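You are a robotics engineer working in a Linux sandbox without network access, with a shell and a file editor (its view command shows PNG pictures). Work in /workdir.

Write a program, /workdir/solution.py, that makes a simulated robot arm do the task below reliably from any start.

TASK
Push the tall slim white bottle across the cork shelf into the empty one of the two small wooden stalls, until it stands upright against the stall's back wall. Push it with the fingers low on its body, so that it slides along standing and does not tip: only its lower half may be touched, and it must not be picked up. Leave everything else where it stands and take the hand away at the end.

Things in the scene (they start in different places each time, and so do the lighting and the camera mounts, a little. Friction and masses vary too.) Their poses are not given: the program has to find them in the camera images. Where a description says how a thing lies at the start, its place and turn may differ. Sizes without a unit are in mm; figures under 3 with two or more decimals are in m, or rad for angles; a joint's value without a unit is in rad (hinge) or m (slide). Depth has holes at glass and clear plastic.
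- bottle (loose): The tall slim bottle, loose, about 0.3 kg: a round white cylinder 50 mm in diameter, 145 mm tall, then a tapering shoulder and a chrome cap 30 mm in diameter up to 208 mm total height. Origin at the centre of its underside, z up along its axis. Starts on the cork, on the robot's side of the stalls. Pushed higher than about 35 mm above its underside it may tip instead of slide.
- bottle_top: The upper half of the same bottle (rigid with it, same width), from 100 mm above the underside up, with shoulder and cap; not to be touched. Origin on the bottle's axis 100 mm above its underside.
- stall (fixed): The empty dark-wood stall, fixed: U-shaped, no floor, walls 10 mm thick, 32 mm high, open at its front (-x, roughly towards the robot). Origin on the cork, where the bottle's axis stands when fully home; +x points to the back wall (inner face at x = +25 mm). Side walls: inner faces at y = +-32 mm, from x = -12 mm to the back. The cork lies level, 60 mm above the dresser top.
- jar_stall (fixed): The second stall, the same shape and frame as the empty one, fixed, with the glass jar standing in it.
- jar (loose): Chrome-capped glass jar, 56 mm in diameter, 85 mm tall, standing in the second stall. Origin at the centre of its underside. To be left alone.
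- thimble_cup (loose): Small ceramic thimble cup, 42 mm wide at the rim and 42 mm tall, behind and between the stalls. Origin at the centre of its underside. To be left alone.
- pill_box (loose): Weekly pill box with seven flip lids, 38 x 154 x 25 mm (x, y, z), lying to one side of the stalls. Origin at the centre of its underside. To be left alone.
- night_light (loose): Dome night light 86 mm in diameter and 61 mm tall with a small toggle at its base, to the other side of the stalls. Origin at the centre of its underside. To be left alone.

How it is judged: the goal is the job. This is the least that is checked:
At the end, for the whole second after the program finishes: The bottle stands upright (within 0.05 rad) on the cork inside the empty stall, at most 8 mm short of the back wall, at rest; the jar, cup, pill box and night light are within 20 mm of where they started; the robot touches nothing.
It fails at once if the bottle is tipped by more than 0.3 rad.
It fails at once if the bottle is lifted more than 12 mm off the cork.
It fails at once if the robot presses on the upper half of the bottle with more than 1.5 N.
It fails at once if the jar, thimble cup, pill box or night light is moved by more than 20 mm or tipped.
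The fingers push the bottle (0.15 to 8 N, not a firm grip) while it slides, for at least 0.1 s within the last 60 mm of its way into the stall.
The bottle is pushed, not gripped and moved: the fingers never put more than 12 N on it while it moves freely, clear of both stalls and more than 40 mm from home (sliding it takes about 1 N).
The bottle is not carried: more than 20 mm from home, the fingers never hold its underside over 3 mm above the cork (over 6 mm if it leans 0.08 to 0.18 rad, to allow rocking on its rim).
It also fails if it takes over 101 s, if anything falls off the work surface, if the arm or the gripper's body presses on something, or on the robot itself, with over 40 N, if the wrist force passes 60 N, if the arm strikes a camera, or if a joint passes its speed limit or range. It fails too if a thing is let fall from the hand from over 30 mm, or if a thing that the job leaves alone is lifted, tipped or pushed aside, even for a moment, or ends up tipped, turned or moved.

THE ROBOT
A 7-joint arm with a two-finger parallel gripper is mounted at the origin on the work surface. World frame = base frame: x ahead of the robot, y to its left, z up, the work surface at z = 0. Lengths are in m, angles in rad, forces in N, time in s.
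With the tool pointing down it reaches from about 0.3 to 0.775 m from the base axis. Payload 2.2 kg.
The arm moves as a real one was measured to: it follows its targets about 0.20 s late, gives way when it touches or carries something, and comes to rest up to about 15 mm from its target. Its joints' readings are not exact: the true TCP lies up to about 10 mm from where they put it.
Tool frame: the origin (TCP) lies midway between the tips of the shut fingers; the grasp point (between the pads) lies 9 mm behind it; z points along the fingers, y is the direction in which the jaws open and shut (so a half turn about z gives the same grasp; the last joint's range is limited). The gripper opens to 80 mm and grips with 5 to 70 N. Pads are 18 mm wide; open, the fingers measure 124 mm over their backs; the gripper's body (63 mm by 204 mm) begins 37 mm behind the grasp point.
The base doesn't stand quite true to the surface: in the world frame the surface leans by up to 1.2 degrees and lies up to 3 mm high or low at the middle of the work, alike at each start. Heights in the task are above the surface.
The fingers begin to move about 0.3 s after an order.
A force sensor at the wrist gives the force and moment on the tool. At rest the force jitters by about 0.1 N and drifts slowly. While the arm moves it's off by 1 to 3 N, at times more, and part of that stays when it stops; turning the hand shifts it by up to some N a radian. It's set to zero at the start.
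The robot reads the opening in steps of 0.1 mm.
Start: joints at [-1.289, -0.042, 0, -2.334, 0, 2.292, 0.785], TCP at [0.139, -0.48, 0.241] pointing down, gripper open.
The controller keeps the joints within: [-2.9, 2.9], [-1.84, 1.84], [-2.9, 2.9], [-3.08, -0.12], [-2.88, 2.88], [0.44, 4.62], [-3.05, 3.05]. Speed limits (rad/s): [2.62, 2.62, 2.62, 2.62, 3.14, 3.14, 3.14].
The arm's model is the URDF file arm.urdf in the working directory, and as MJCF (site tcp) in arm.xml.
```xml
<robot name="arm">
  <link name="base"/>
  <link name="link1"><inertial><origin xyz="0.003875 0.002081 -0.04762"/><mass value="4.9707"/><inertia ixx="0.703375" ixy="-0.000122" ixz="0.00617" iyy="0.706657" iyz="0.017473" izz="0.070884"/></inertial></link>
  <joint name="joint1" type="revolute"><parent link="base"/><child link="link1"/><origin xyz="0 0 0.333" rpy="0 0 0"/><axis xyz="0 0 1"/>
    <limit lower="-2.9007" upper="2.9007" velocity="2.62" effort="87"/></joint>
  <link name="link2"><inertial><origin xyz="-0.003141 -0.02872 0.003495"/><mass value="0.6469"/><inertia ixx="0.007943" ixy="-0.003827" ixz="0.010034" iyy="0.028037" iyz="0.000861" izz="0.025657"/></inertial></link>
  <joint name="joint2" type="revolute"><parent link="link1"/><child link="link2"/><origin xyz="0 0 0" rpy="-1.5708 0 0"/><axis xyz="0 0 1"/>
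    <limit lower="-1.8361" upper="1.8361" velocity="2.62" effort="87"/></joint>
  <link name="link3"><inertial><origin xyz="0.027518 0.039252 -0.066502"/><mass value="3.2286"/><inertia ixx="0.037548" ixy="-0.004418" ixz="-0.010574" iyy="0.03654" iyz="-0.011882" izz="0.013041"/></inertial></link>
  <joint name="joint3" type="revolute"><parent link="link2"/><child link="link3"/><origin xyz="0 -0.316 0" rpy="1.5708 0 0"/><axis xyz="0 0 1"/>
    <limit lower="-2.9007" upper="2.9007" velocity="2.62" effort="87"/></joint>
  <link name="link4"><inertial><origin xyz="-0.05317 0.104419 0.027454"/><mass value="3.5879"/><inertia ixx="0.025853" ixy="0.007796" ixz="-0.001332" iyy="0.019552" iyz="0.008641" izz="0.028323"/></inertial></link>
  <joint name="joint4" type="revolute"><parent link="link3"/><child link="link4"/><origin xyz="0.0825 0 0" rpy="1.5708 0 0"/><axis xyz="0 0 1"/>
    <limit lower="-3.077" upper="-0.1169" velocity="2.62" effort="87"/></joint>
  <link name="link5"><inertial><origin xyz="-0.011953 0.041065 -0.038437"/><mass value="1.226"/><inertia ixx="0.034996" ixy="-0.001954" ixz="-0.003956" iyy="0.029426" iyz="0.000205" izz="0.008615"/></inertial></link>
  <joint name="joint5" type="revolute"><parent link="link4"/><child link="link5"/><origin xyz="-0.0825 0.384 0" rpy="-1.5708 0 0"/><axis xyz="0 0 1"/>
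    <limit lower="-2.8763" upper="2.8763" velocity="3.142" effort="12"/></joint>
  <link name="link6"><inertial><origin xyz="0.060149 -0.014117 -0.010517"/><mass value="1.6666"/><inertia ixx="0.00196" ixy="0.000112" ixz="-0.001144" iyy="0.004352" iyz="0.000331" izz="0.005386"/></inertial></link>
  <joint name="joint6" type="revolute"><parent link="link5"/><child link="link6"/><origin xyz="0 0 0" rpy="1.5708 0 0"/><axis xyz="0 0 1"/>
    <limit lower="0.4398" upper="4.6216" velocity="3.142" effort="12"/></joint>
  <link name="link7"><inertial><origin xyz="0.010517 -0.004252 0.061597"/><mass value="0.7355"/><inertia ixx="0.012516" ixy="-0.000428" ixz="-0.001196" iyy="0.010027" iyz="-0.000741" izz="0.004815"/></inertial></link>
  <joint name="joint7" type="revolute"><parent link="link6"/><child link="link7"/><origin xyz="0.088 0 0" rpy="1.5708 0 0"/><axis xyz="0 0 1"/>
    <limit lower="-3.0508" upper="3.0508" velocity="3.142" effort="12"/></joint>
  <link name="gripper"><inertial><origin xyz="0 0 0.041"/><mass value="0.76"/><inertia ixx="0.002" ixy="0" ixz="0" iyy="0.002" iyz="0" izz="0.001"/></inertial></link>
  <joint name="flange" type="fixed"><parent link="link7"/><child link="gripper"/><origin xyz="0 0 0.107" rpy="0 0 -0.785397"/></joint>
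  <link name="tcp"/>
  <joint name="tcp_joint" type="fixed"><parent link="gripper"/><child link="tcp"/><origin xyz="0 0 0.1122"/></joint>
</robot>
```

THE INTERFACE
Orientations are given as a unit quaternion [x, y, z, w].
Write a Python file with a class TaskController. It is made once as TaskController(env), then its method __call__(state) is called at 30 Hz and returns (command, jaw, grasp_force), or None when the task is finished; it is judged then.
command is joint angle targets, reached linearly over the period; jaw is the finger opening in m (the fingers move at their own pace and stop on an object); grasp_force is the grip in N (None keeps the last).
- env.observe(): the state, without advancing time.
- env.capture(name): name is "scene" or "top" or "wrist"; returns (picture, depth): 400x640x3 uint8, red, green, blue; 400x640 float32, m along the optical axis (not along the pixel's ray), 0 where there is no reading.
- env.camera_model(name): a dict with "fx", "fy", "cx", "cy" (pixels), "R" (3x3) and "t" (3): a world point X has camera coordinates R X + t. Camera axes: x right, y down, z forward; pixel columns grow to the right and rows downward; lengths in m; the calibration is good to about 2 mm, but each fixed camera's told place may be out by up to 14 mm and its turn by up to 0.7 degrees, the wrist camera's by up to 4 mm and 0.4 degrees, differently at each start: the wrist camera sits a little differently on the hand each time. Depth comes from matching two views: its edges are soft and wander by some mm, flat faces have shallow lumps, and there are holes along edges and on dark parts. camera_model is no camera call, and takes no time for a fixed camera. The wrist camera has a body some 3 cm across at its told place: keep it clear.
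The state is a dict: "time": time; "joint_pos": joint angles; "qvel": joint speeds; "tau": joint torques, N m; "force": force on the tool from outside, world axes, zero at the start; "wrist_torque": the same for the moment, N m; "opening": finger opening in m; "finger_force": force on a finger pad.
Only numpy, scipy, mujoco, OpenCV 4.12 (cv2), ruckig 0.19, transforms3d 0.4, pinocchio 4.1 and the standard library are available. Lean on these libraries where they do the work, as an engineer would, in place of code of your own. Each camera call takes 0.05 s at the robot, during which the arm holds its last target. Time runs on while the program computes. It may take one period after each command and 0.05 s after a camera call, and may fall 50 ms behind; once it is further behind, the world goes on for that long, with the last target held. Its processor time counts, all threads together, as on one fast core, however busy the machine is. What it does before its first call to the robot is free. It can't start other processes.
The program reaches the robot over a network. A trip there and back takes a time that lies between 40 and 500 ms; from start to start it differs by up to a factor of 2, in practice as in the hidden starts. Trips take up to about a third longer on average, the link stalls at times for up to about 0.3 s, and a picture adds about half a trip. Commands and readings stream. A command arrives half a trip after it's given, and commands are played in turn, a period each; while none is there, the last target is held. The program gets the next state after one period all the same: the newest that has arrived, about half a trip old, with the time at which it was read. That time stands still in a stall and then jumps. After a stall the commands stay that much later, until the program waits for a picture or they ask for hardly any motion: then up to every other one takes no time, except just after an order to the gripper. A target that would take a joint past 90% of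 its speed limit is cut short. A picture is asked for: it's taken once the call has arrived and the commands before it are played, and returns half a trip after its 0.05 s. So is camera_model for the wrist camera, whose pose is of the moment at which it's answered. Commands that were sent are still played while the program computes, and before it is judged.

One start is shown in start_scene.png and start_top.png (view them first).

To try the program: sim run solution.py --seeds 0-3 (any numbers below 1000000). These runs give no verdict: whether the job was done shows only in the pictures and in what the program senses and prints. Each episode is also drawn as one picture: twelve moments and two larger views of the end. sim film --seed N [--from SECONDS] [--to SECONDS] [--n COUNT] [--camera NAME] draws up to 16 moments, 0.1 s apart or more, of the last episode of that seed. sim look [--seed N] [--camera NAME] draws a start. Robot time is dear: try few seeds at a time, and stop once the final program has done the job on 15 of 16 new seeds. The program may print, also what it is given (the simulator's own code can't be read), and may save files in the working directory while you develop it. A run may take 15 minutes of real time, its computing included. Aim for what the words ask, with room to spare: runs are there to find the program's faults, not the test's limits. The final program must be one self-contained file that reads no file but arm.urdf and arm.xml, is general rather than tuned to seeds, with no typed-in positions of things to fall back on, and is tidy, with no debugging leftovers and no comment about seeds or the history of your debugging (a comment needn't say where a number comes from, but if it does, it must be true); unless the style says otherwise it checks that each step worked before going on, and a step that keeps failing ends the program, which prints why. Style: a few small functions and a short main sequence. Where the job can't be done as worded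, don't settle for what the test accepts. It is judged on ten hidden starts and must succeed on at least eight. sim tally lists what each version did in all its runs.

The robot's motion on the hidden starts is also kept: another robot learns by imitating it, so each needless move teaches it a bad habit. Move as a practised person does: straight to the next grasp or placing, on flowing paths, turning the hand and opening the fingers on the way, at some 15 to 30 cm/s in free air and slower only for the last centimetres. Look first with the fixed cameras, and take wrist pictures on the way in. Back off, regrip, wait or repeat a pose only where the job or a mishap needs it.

View /workdir/start_scene.png

View /workdir/start_top.png

```bash
cd /workdir; ls -la; cat arm.xml; sim --help; sim run --help; sim look --help; sim film --help; nproc
```

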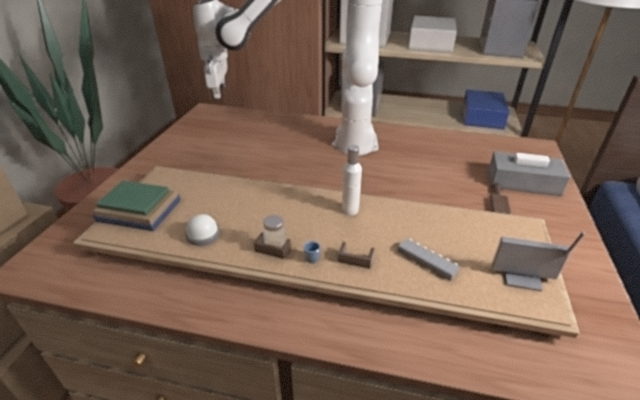

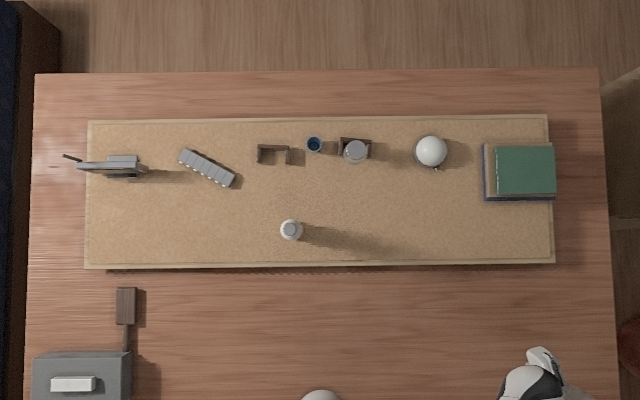

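```text
total 668
drwxr-xr-x  3 agent agent   4096 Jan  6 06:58 .
drwxr-xr-x 23 root  root    4096 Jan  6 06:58 ..
-rw-r--r--  1 agent agent   3568 Jan  1  1970 arm.urdf
-rw-r--r--  1 agent agent   2538 Jan  1  1970 arm.xml
drwxr-xr-x  2 agent agent   4096 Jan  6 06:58 pics
-rw-r--r--  1 agent agent 342704 Jan  1  1970 start_scene.png
-rw-r--r--  1 agent agent 317299 Jan  1  1970 start_top.png
<mujoco model="arm">
  <compiler angle="radian" eulerseq="XYZ"/>
  <worldbody>
    <body name="link1" pos="0 0 0.333" euler="0 0 0">
      <joint name="joint1" axis="0 0 1" range="-2.9007 2.9007" armature="0.17"/>
      <inertial pos="0.003875 0.002081 -0.04762" mass="4.9707" fullinertia="0.703375 0.706657 0.070884 -0.000122 0.00617 0.017473"/>
      <body name="link2" pos="0 0 0" euler="-1.5708 0 0">
        <joint name="joint2" axis="0 0 1" range="-1.8361 1.8361" armature="0.142"/>
        <inertial pos="-0.003141 -0.02872 0.003495" mass="0.6469" fullinertia="0.007943 0.028037 0.025657 -0.003827 0.010034 0.000861"/>
        <body name="link3" pos="0 -0.316 0" euler="1.5708 0 0">
          <joint name="joint3" axis="0 0 1" range="-2.9007 2.9007" armature="0.112"/>
          <inertial pos="0.027518 0.039252 -0.066502" mass="3.2286" fullinertia="0.037548 0.03654 0.013041 -0.004418 -0.010574 -0.011882"/>
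          <body name="link4" pos="0.0825 0 0" euler="1.5708 0 0">
            <joint name="joint4" axis="0 0 1" range="-3.077 -0.1169" armature="0.115"/>
            <inertial pos="-0.05317 0.104419 0.027454" mass="3.5879" fullinertia="0.025853 0.019552 0.028323 0.007796 -0.001332 0.008641"/>
            <body name="link5" pos="-0.0825 0.384 0" euler="-1.5708 0 0">
              <joint name="joint5" axis="0 0 1" range="-2.8763 2.8763" armature="0.0456"/>
              <inertial pos="-0.011953 0.041065 -0.038437" mass="1.226" fullinertia="0.034996 0.029426 0.008615 -0.001954 -0.003956 0.000205"/>
              <body name="link6" pos="0 0 0" euler="1.5708 0 0">
                <joint name="joint6" axis="0 0 1" range="0.4398 4.6216" armature="0.0421"/>
                <inertial pos="0.060149 -0.014117 -0.010517" mass="1.6666" fullinertia="0.00196 0.004352 0.005386 0.000112 -0.001144 0.000331"/>
                <body name="link7" pos="0.088 0 0" euler="1.5708 0 0">
                  <joint name="joint7" axis="0 0 1" range="-3.0508 3.0508" armature="0.0293"/>
                  <inertial pos="0.010517 -0.004252 0.061597" mass="0.7355" fullinertia="0.012516 0.010027 0.004815 -0.000428 -0.001196 -0.000741"/>
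                  <body name="gripper" pos="0 0 0.107" euler="0 0 -0.785397">
                    <inertial pos="0 0 0.041" mass="0.76" diaginertia="0.002 0.002 0.001"/>
                    <site name="tcp" pos="0 0 0.1122"/>
                  </body>
                </body>
              </body>
            </body>
          </body>
        </body>
      </body>
    </body>
  </worldbody>
</mujoco>usage: sim [-h] {run,look,film,tally} ...

positional arguments:
  {run,look,film,tally}

options:
  -h, --help            show this help message and exit
usage: sim run [-h] [--seeds SEEDS] [--film] program

positional arguments:
  program

options:
  -h, --help     show this help message and exit
  --seeds SEEDS
  --film
usage: sim look [-h] [--seed SEED] [--camera CAMERA]

options:
  -h, --help       show this help message and exit
  --seed SEED
  --camera CAMERA
usage: sim film [-h] [--seed SEED] [--from START] [--to STOP] [--n N]
                [--camera CAMERA]

options:
  -h, --help       show this help message and exit
  --seed SEED
  --from START
  --to STOP
  --n N
  --camera CAMERA
4
```

```bash
cd /workdir; mkdir -p data; cat > cap.py <<'E'
import numpy as np, pickle, time, os
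class TaskController:
    def __init__(s, env):
        s.env=env
        d={}
        print(env.observe())
        for n in ["scene","top","wrist"]:
            d[n]=(env.capture(n),env.camera_model(n)); print(n,d[n][1], env.observe()['time'])
        d['state']=env.observe()
        k=len([f for f in os.listdir('data') if f.startswith('cap')])
        pickle.dump(d,open(f'data/cap_{time.time():.3f}.pkl','wb'))
    def __call__(s,st): return None
E
sim run cap.py --seeds 0-5; ls data pics
```

```text
seed 0: ran (2.31 s)
  peaks (forces smoothed over 0.04 s; joint_speed as a share of its limit): {'wrist_N': 0.04, 'joint_speed': 0.0}
  printed:
    {'time': 0.0, 'joint_pos': array([-1.28910140e+00, -4.15828048e-02,  1.07055671e-04, -2.33366343e+00,
           -1.88670411e-07,  2.29218722e+00,  7.85402755e-01]), 'qvel': array([-1.33993293e-03,  2.03849856e-04, -1.21048506e-03, -6.75659395e-05,
            5.22622979e-04,  2.20448371e-03,  1.17958457e-04]), 'tau': array([ 3.21346110e-01, -2.67995395e+01,  2.96913128e-01,  2.06305585e+01,
            4.63148440e-01,  2.25545146e+00, -1.51598133e-02]), 'force': array([0., 0., 0.]), 'wrist_torque': array([-0.00175252, -0.0011336 , -0.00263607]), 'finger_force': 0.0, 'opening': 0.0805}
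    scene {'fx': 407.07612099927644, 'fy': 407.07612099927644, 'cx': 328.816367425594, 'cy': 207.998517256787, 'R': array([[-0.21188477,  0.97724329,  0.01002006],
           [ 0.60798236,  0.13983547, -0.78153918],
           [-0.76515508, -0.15950423, -0.62377569]]), 't': array([ 0.10044336, -0.25329125,  1.62954461])} 0.2083
    top {'fx': 495.25855490502937, 'fy': 495.25855490502937, 'cx': 314.83224648672876, 'cy': 191.5113358562771, 'R': array([[-0.01299129, -0.99989536,  0.00636421],
           [-0.99651344,  0.01242224, -0.0825024 ],
           [ 0.08241471, -0.00741383, -0.99657055]]), 't': array([0.01631562, 0.62922662, 1.32649675])} 0.5
    wrist {'fx': 318.2020766793989, 'fy': 318.2020766793989, 'cx': 319.88106819297406, 'cy': 199.14441351585896, 'R': array([[-9.60806587e-01, -2.77219548e-01, -1.57097827e-04],
           [-2.57137428e-01,  8.90992550e-01,  3.74182602e-01],
           [-1.03590759e-01,  3.59557505e-01, -9.27355032e-01]]), 't': array([0.02180509, 0.41520017, 0.52608112])} 0.9333
seed 1: ran (2.28 s)
  peaks (forces smoothed over 0.04 s; joint_speed as a share of its limit): {'wrist_N': 0.04, 'joint_speed': 0.0}
  printed:
    {'time': 0.0, 'joint_pos': array([-1.28909963e+00, -4.15811826e-02,  1.04587136e-04, -2.33366519e+00,
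            3.11355835e-07,  2.29219190e+00,  7.85399256e-01]), 'qvel': array([-0.0011469 ,  0.00069407,  0.00130794,  0.00107438,  0.00068832,
            0.00120252,  0.00049614]), 'tau': array([ 3.21891463e-01, -2.67954815e+01,  2.98863928e-01,  2.06353890e+01,
            4.66763202e-01,  2.25700999e+00, -1.52233497e-02]), 'force': array([0., 0., 0.]), 'wrist_torque': array([ 0.0026013 , -0.00595166,  0.00176086]), 'finger_force': 0.0, 'opening': 0.0805}
    scene {'fx': 407.07612099927644, 'fy': 407.07612099927644, 'cx': 328.816367425594, 'cy': 207.998517256787, 'R': array([[-0.18113124,  0.98342817,  0.00777901],
           [ 0.60018515,  0.11680336, -0.79128678],
           [-0.77908232, -0.13865791, -0.61139572]]), 't': array([ 0.07771056, -0.26728911,  1.60879289])} 0.2
    top {'fx': 495.25855490502937, 'fy': 495.25855490502937, 'cx': 314.83224648672876, 'cy': 191.5113358562771, 'R': array([[-0.01988347, -0.99979754, -0.00308577],
           [-0.99556812,  0.02008291, -0.09187378],
           [ 0.09191716,  0.00124532, -0.99576588]]), 't': array([0.04603509, 0.61545233, 1.33767323])} 0.475
    wrist {'fx': 318.2020766793989, 'fy': 318.2020766793989, 'cx': 319.88106819297406, 'cy': 199.14441351585896, 'R': array([[-9.60806611e-01, -2.77219464e-01, -1.57036101e-04],
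           [-2.57137340e-01,  8.90992617e-01,  3.74182502e-01],
           [-1.03590755e-01,  3.59557402e-01, -9.27355072e-01]]), 't': array([0.02180962, 0.41520076, 0.52608089])} 0.9083
seed 2: ran (2.27 s)
  peaks (forces smoothed over 0.04 s; joint_speed as a share of its limit): {'wrist_N': 0.04, 'joint_speed': 0.0}
  printed:
    {'time': 0.0, 'joint_pos': array([-1.28909725e+00, -4.15811220e-02,  1.05725580e-04, -2.33366359e+00,
           -1.61445027e-06,  2.29219332e+00,  7.85400436e-01]), 'qvel': array([ 8.02944996e-04,  1.22074335e-03,  6.73792034e-04, -1.02989975e-03,
            5.25367919e-04,  5.28982674e-04,  8.80979667e-05]), 'tau': array([ 3.21272903e-01, -2.67992063e+01,  2.92799015e-01,  2.06305142e+01,
            4.64260156e-01,  2.25572687e+00, -1.95491174e-02]), 'force': array([0., 0., 0.]), 'wrist_torque': array([ 0.00065513,  0.00341785, -0.00186149]), 'finger_force': 0.0, 'opening': 0.0805}
    scene {'fx': 407.07612099927644, 'fy': 407.07612099927644, 'cx': 328.816367425594, 'cy': 207.998517256787, 'R': array([[-0.21761286,  0.97592588, -0.01460524],
           [ 0.60649199,  0.12348159, -0.7854424 ],
           [-0.76473009, -0.17978033, -0.61876241]]), 't': array([ 0.12005517, -0.27390639,  1.62983659])} 0.2
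    top {'fx': 495.25855490502937, 'fy': 495.25855490502937, 'cx': 314.83224648672876, 'cy': 191.5113358562771, 'R': array([[ 0.01354064, -0.99953615,  0.02727882],
           [-0.9957306 , -0.01597029, -0.09091494],
           [ 0.09130842, -0.02593131, -0.99548498]]), 't': array([2.09850323e-05, 6.35354243e-01, 1.35100893e+00])} 0.4667
    wrist {'fx': 318.2020766793989, 'fy': 318.2020766793989, 'cx': 319.88106819297406, 'cy': 199.14441351585896, 'R': array([[-9.60806567e-01, -2.77219618e-01, -1.57044796e-04],
           [-2.57137454e-01,  8.90992467e-01,  3.74182780e-01],
           [-1.03590882e-01,  3.59557654e-01, -9.27354960e-01]]), 't': array([0.02181242, 0.41519859, 0.5260811 ])} 0.8917
seed 3: ran (2.39 s)
  peaks (forces smoothed over 0.04 s; joint_speed as a share of its limit): {'wrist_N': 0.04, 'joint_speed': 0.0}
  printed:
    {'time': 0.0, 'joint_pos': array([-1.28909897e+00, -4.15814405e-02,  1.03957634e-04, -2.33366379e+00,
            2.69369761e-06,  2.29219097e+00,  7.85400994e-01]), 'qvel': array([ 1.13914381e-04,  1.48126439e-03, -3.77766894e-04, -7.22558259e-04,
           -1.14154192e-04, -6.02620769e-04, -8.40423910e-05]), 'tau': array([ 3.25392770e-01, -2.67974734e+01,  2.94917621e-01,  2.06268083e+01,
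            4.64154657e-01,  2.25808220e+00, -1.43764402e-02]), 'force': array([0., 0., 0.]), 'wrist_torque': array([-0.00173128, -0.00240679, -0.0036804 ]), 'finger_force': 0.0, 'opening': 0.0805}
    scene {'fx': 407.07612099927644, 'fy': 407.07612099927644, 'cx': 328.816367425594, 'cy': 207.998517256787, 'R': array([[-0.21083189,  0.97745335, -0.01161311],
           [ 0.60946352,  0.12215135, -0.78334747],
           [-0.76426705, -0.17223239, -0.62147556]]), 't': array([ 0.12132941, -0.27753903,  1.62999337])} 0.225
    top {'fx': 495.25855490502937, 'fy': 495.25855490502937, 'cx': 314.83224648672876, 'cy': 191.5113358562771, 'R': array([[ 2.36743693e-02, -9.99718149e-01,  1.77366448e-03],
           [-9.97952418e-01, -2.37379272e-02, -5.93926069e-02],
           [ 5.94179702e-02, -3.63950245e-04, -9.98233125e-01]]), 't': array([0.01405918, 0.60425047, 1.36839892])} 0.5333
    wrist {'fx': 318.2020766793989, 'fy': 318.2020766793989, 'cx': 319.88106819297406, 'cy': 199.14441351585896, 'R': array([[-9.60806564e-01, -2.77219626e-01, -1.56985613e-04],
           [-2.57137473e-01,  8.90992583e-01,  3.74182492e-01],
           [-1.03590857e-01,  3.59557361e-01, -9.27355077e-01]]), 't': array([0.02180696, 0.41520102, 0.52608091])} 1.0083
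seed 4: ran (2.43 s)
  peaks (forces smoothed over 0.04 s; joint_speed as a share of its limit): {'wrist_N': 0.04, 'joint_speed': 0.0}
  printed:
    {'time': 0.0, 'joint_pos': array([-1.28909922e+00, -4.15811080e-02,  1.05225740e-04, -2.33366237e+00,
            6.80594038e-07,  2.29219085e+00,  7.85397153e-01]), 'qvel': array([-4.01569628e-04,  1.64355290e-04, -7.23277100e-04,  2.43750812e-04,
            3.92112528e-04, -6.38726662e-05, -8.74649117e-05]), 'tau': array([ 3.22729166e-01, -2.68024904e+01,  2.93434718e-01,  2.06312584e+01,
            4.62308650e-01,  2.26106906e+00, -2.05321529e-02]), 'force': array([0., 0., 0.]), 'wrist_torque': array([ 0.00683605, -0.00490993,  0.00734113]), 'finger_force': 0.0, 'opening': 0.0805}
    scene {'fx': 407.07612099927644, 'fy': 407.07612099927644, 'cx': 328.816367425594, 'cy': 207.998517256787, 'R': array([[-0.20114026,  0.97951561, -0.00957989],
           [ 0.58816789,  0.11294618, -0.80081314],
           [-0.78332696, -0.16671035, -0.59883765]]), 't': array([ 0.08253319, -0.22667892,  1.64342841])} 0.2333
    top {'fx': 495.25855490502937, 'fy': 495.25855490502937, 'cx': 314.83224648672876, 'cy': 191.5113358562771, 'R': array([[ 0.00658464, -0.99993101, -0.00972756],
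           [-0.99552312, -0.00563775, -0.09435003],
           [ 0.09428868,  0.01030527, -0.99549156]]), 't': array([0.02799305, 0.62228915, 1.33566712])} 0.5417
    wrist {'fx': 318.2020766793989, 'fy': 318.2020766793989, 'cx': 319.88106819297406, 'cy': 199.14441351585896, 'R': array([[-9.60806529e-01, -2.77219749e-01, -1.57044831e-04],
           [-2.57137607e-01,  8.90992539e-01,  3.74182505e-01],
           [-1.03590854e-01,  3.59557376e-01, -9.27355071e-01]]), 't': array([0.02181058, 0.41520105, 0.52608082])} 1.0417
seed 5: ran (2.42 s)
  peaks (forces smoothed over 0.04 s; joint_speed as a share of its limit): {'wrist_N': 0.04, 'joint_speed': 0.0}
  printed:
    {'time': 0.0, 'joint_pos': array([-1.28909883e+00, -4.15829849e-02,  1.04765480e-04, -2.33366649e+00,
            1.01684917e-06,  2.29218862e+00,  7.85396617e-01]), 'qvel': array([-6.67365438e-04, -4.19566791e-04,  2.84136441e-04, -8.81434380e-05,
            4.67692537e-04, -1.46429926e-03, -8.52793368e-04]), 'tau': array([ 3.24421722e-01, -2.68034760e+01,  2.97153885e-01,  2.06249405e+01,
            4.61576385e-01,  2.25471908e+00, -1.35038292e-02]), 'force': array([0., 0., 0.]), 'wrist_torque': array([-0.00057772,  0.00154639,  0.00247887]), 'finger_force': 0.0, 'opening': 0.0805}
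    scene {'fx': 407.07612099927644, 'fy': 407.07612099927644, 'cx': 328.816367425594, 'cy': 207.998517256787, 'R': array([[-0.22689254,  0.97384199,  0.01231111],
           [ 0.59679661,  0.14901308, -0.78843447],
           [-0.76964511, -0.17154267, -0.61499555]]), 't': array([ 0.13010659, -0.25224023,  1.62676748])} 0.2333
    top {'fx': 495.25855490502937, 'fy': 495.25855490502937, 'cx': 314.83224648672876, 'cy': 191.5113358562771, 'R': array([[-0.02135119, -0.99954535,  0.02128881],
           [-0.9965858 ,  0.01957966, -0.08020836],
           [ 0.07975506, -0.02292867, -0.99655075]]), 't': array([0.0225922 , 0.61271051, 1.33434837])} 0.5417
    wrist {'fx': 318.2020766793989, 'fy': 318.2020766793989, 'cx': 319.88106819297406, 'cy': 199.14441351585896, 'R': array([[-9.60806529e-01, -2.77219749e-01, -1.57044831e-04],
           [-2.57137607e-01,  8.90992539e-01,  3.74182505e-01],
           [-1.03590854e-01,  3.59557376e-01, -9.27355071e-01]]), 't': array([0.02180946, 0.41519865, 0.52608119])} 1.0333
6 run
data:
cap_1799218710.354.pkl
cap_1799218710.355.pkl
cap_1799218710.386.pkl
cap_1799218710.457.pkl
cap_1799218713.161.pkl
cap_1799218713.237.pkl

pics:
```

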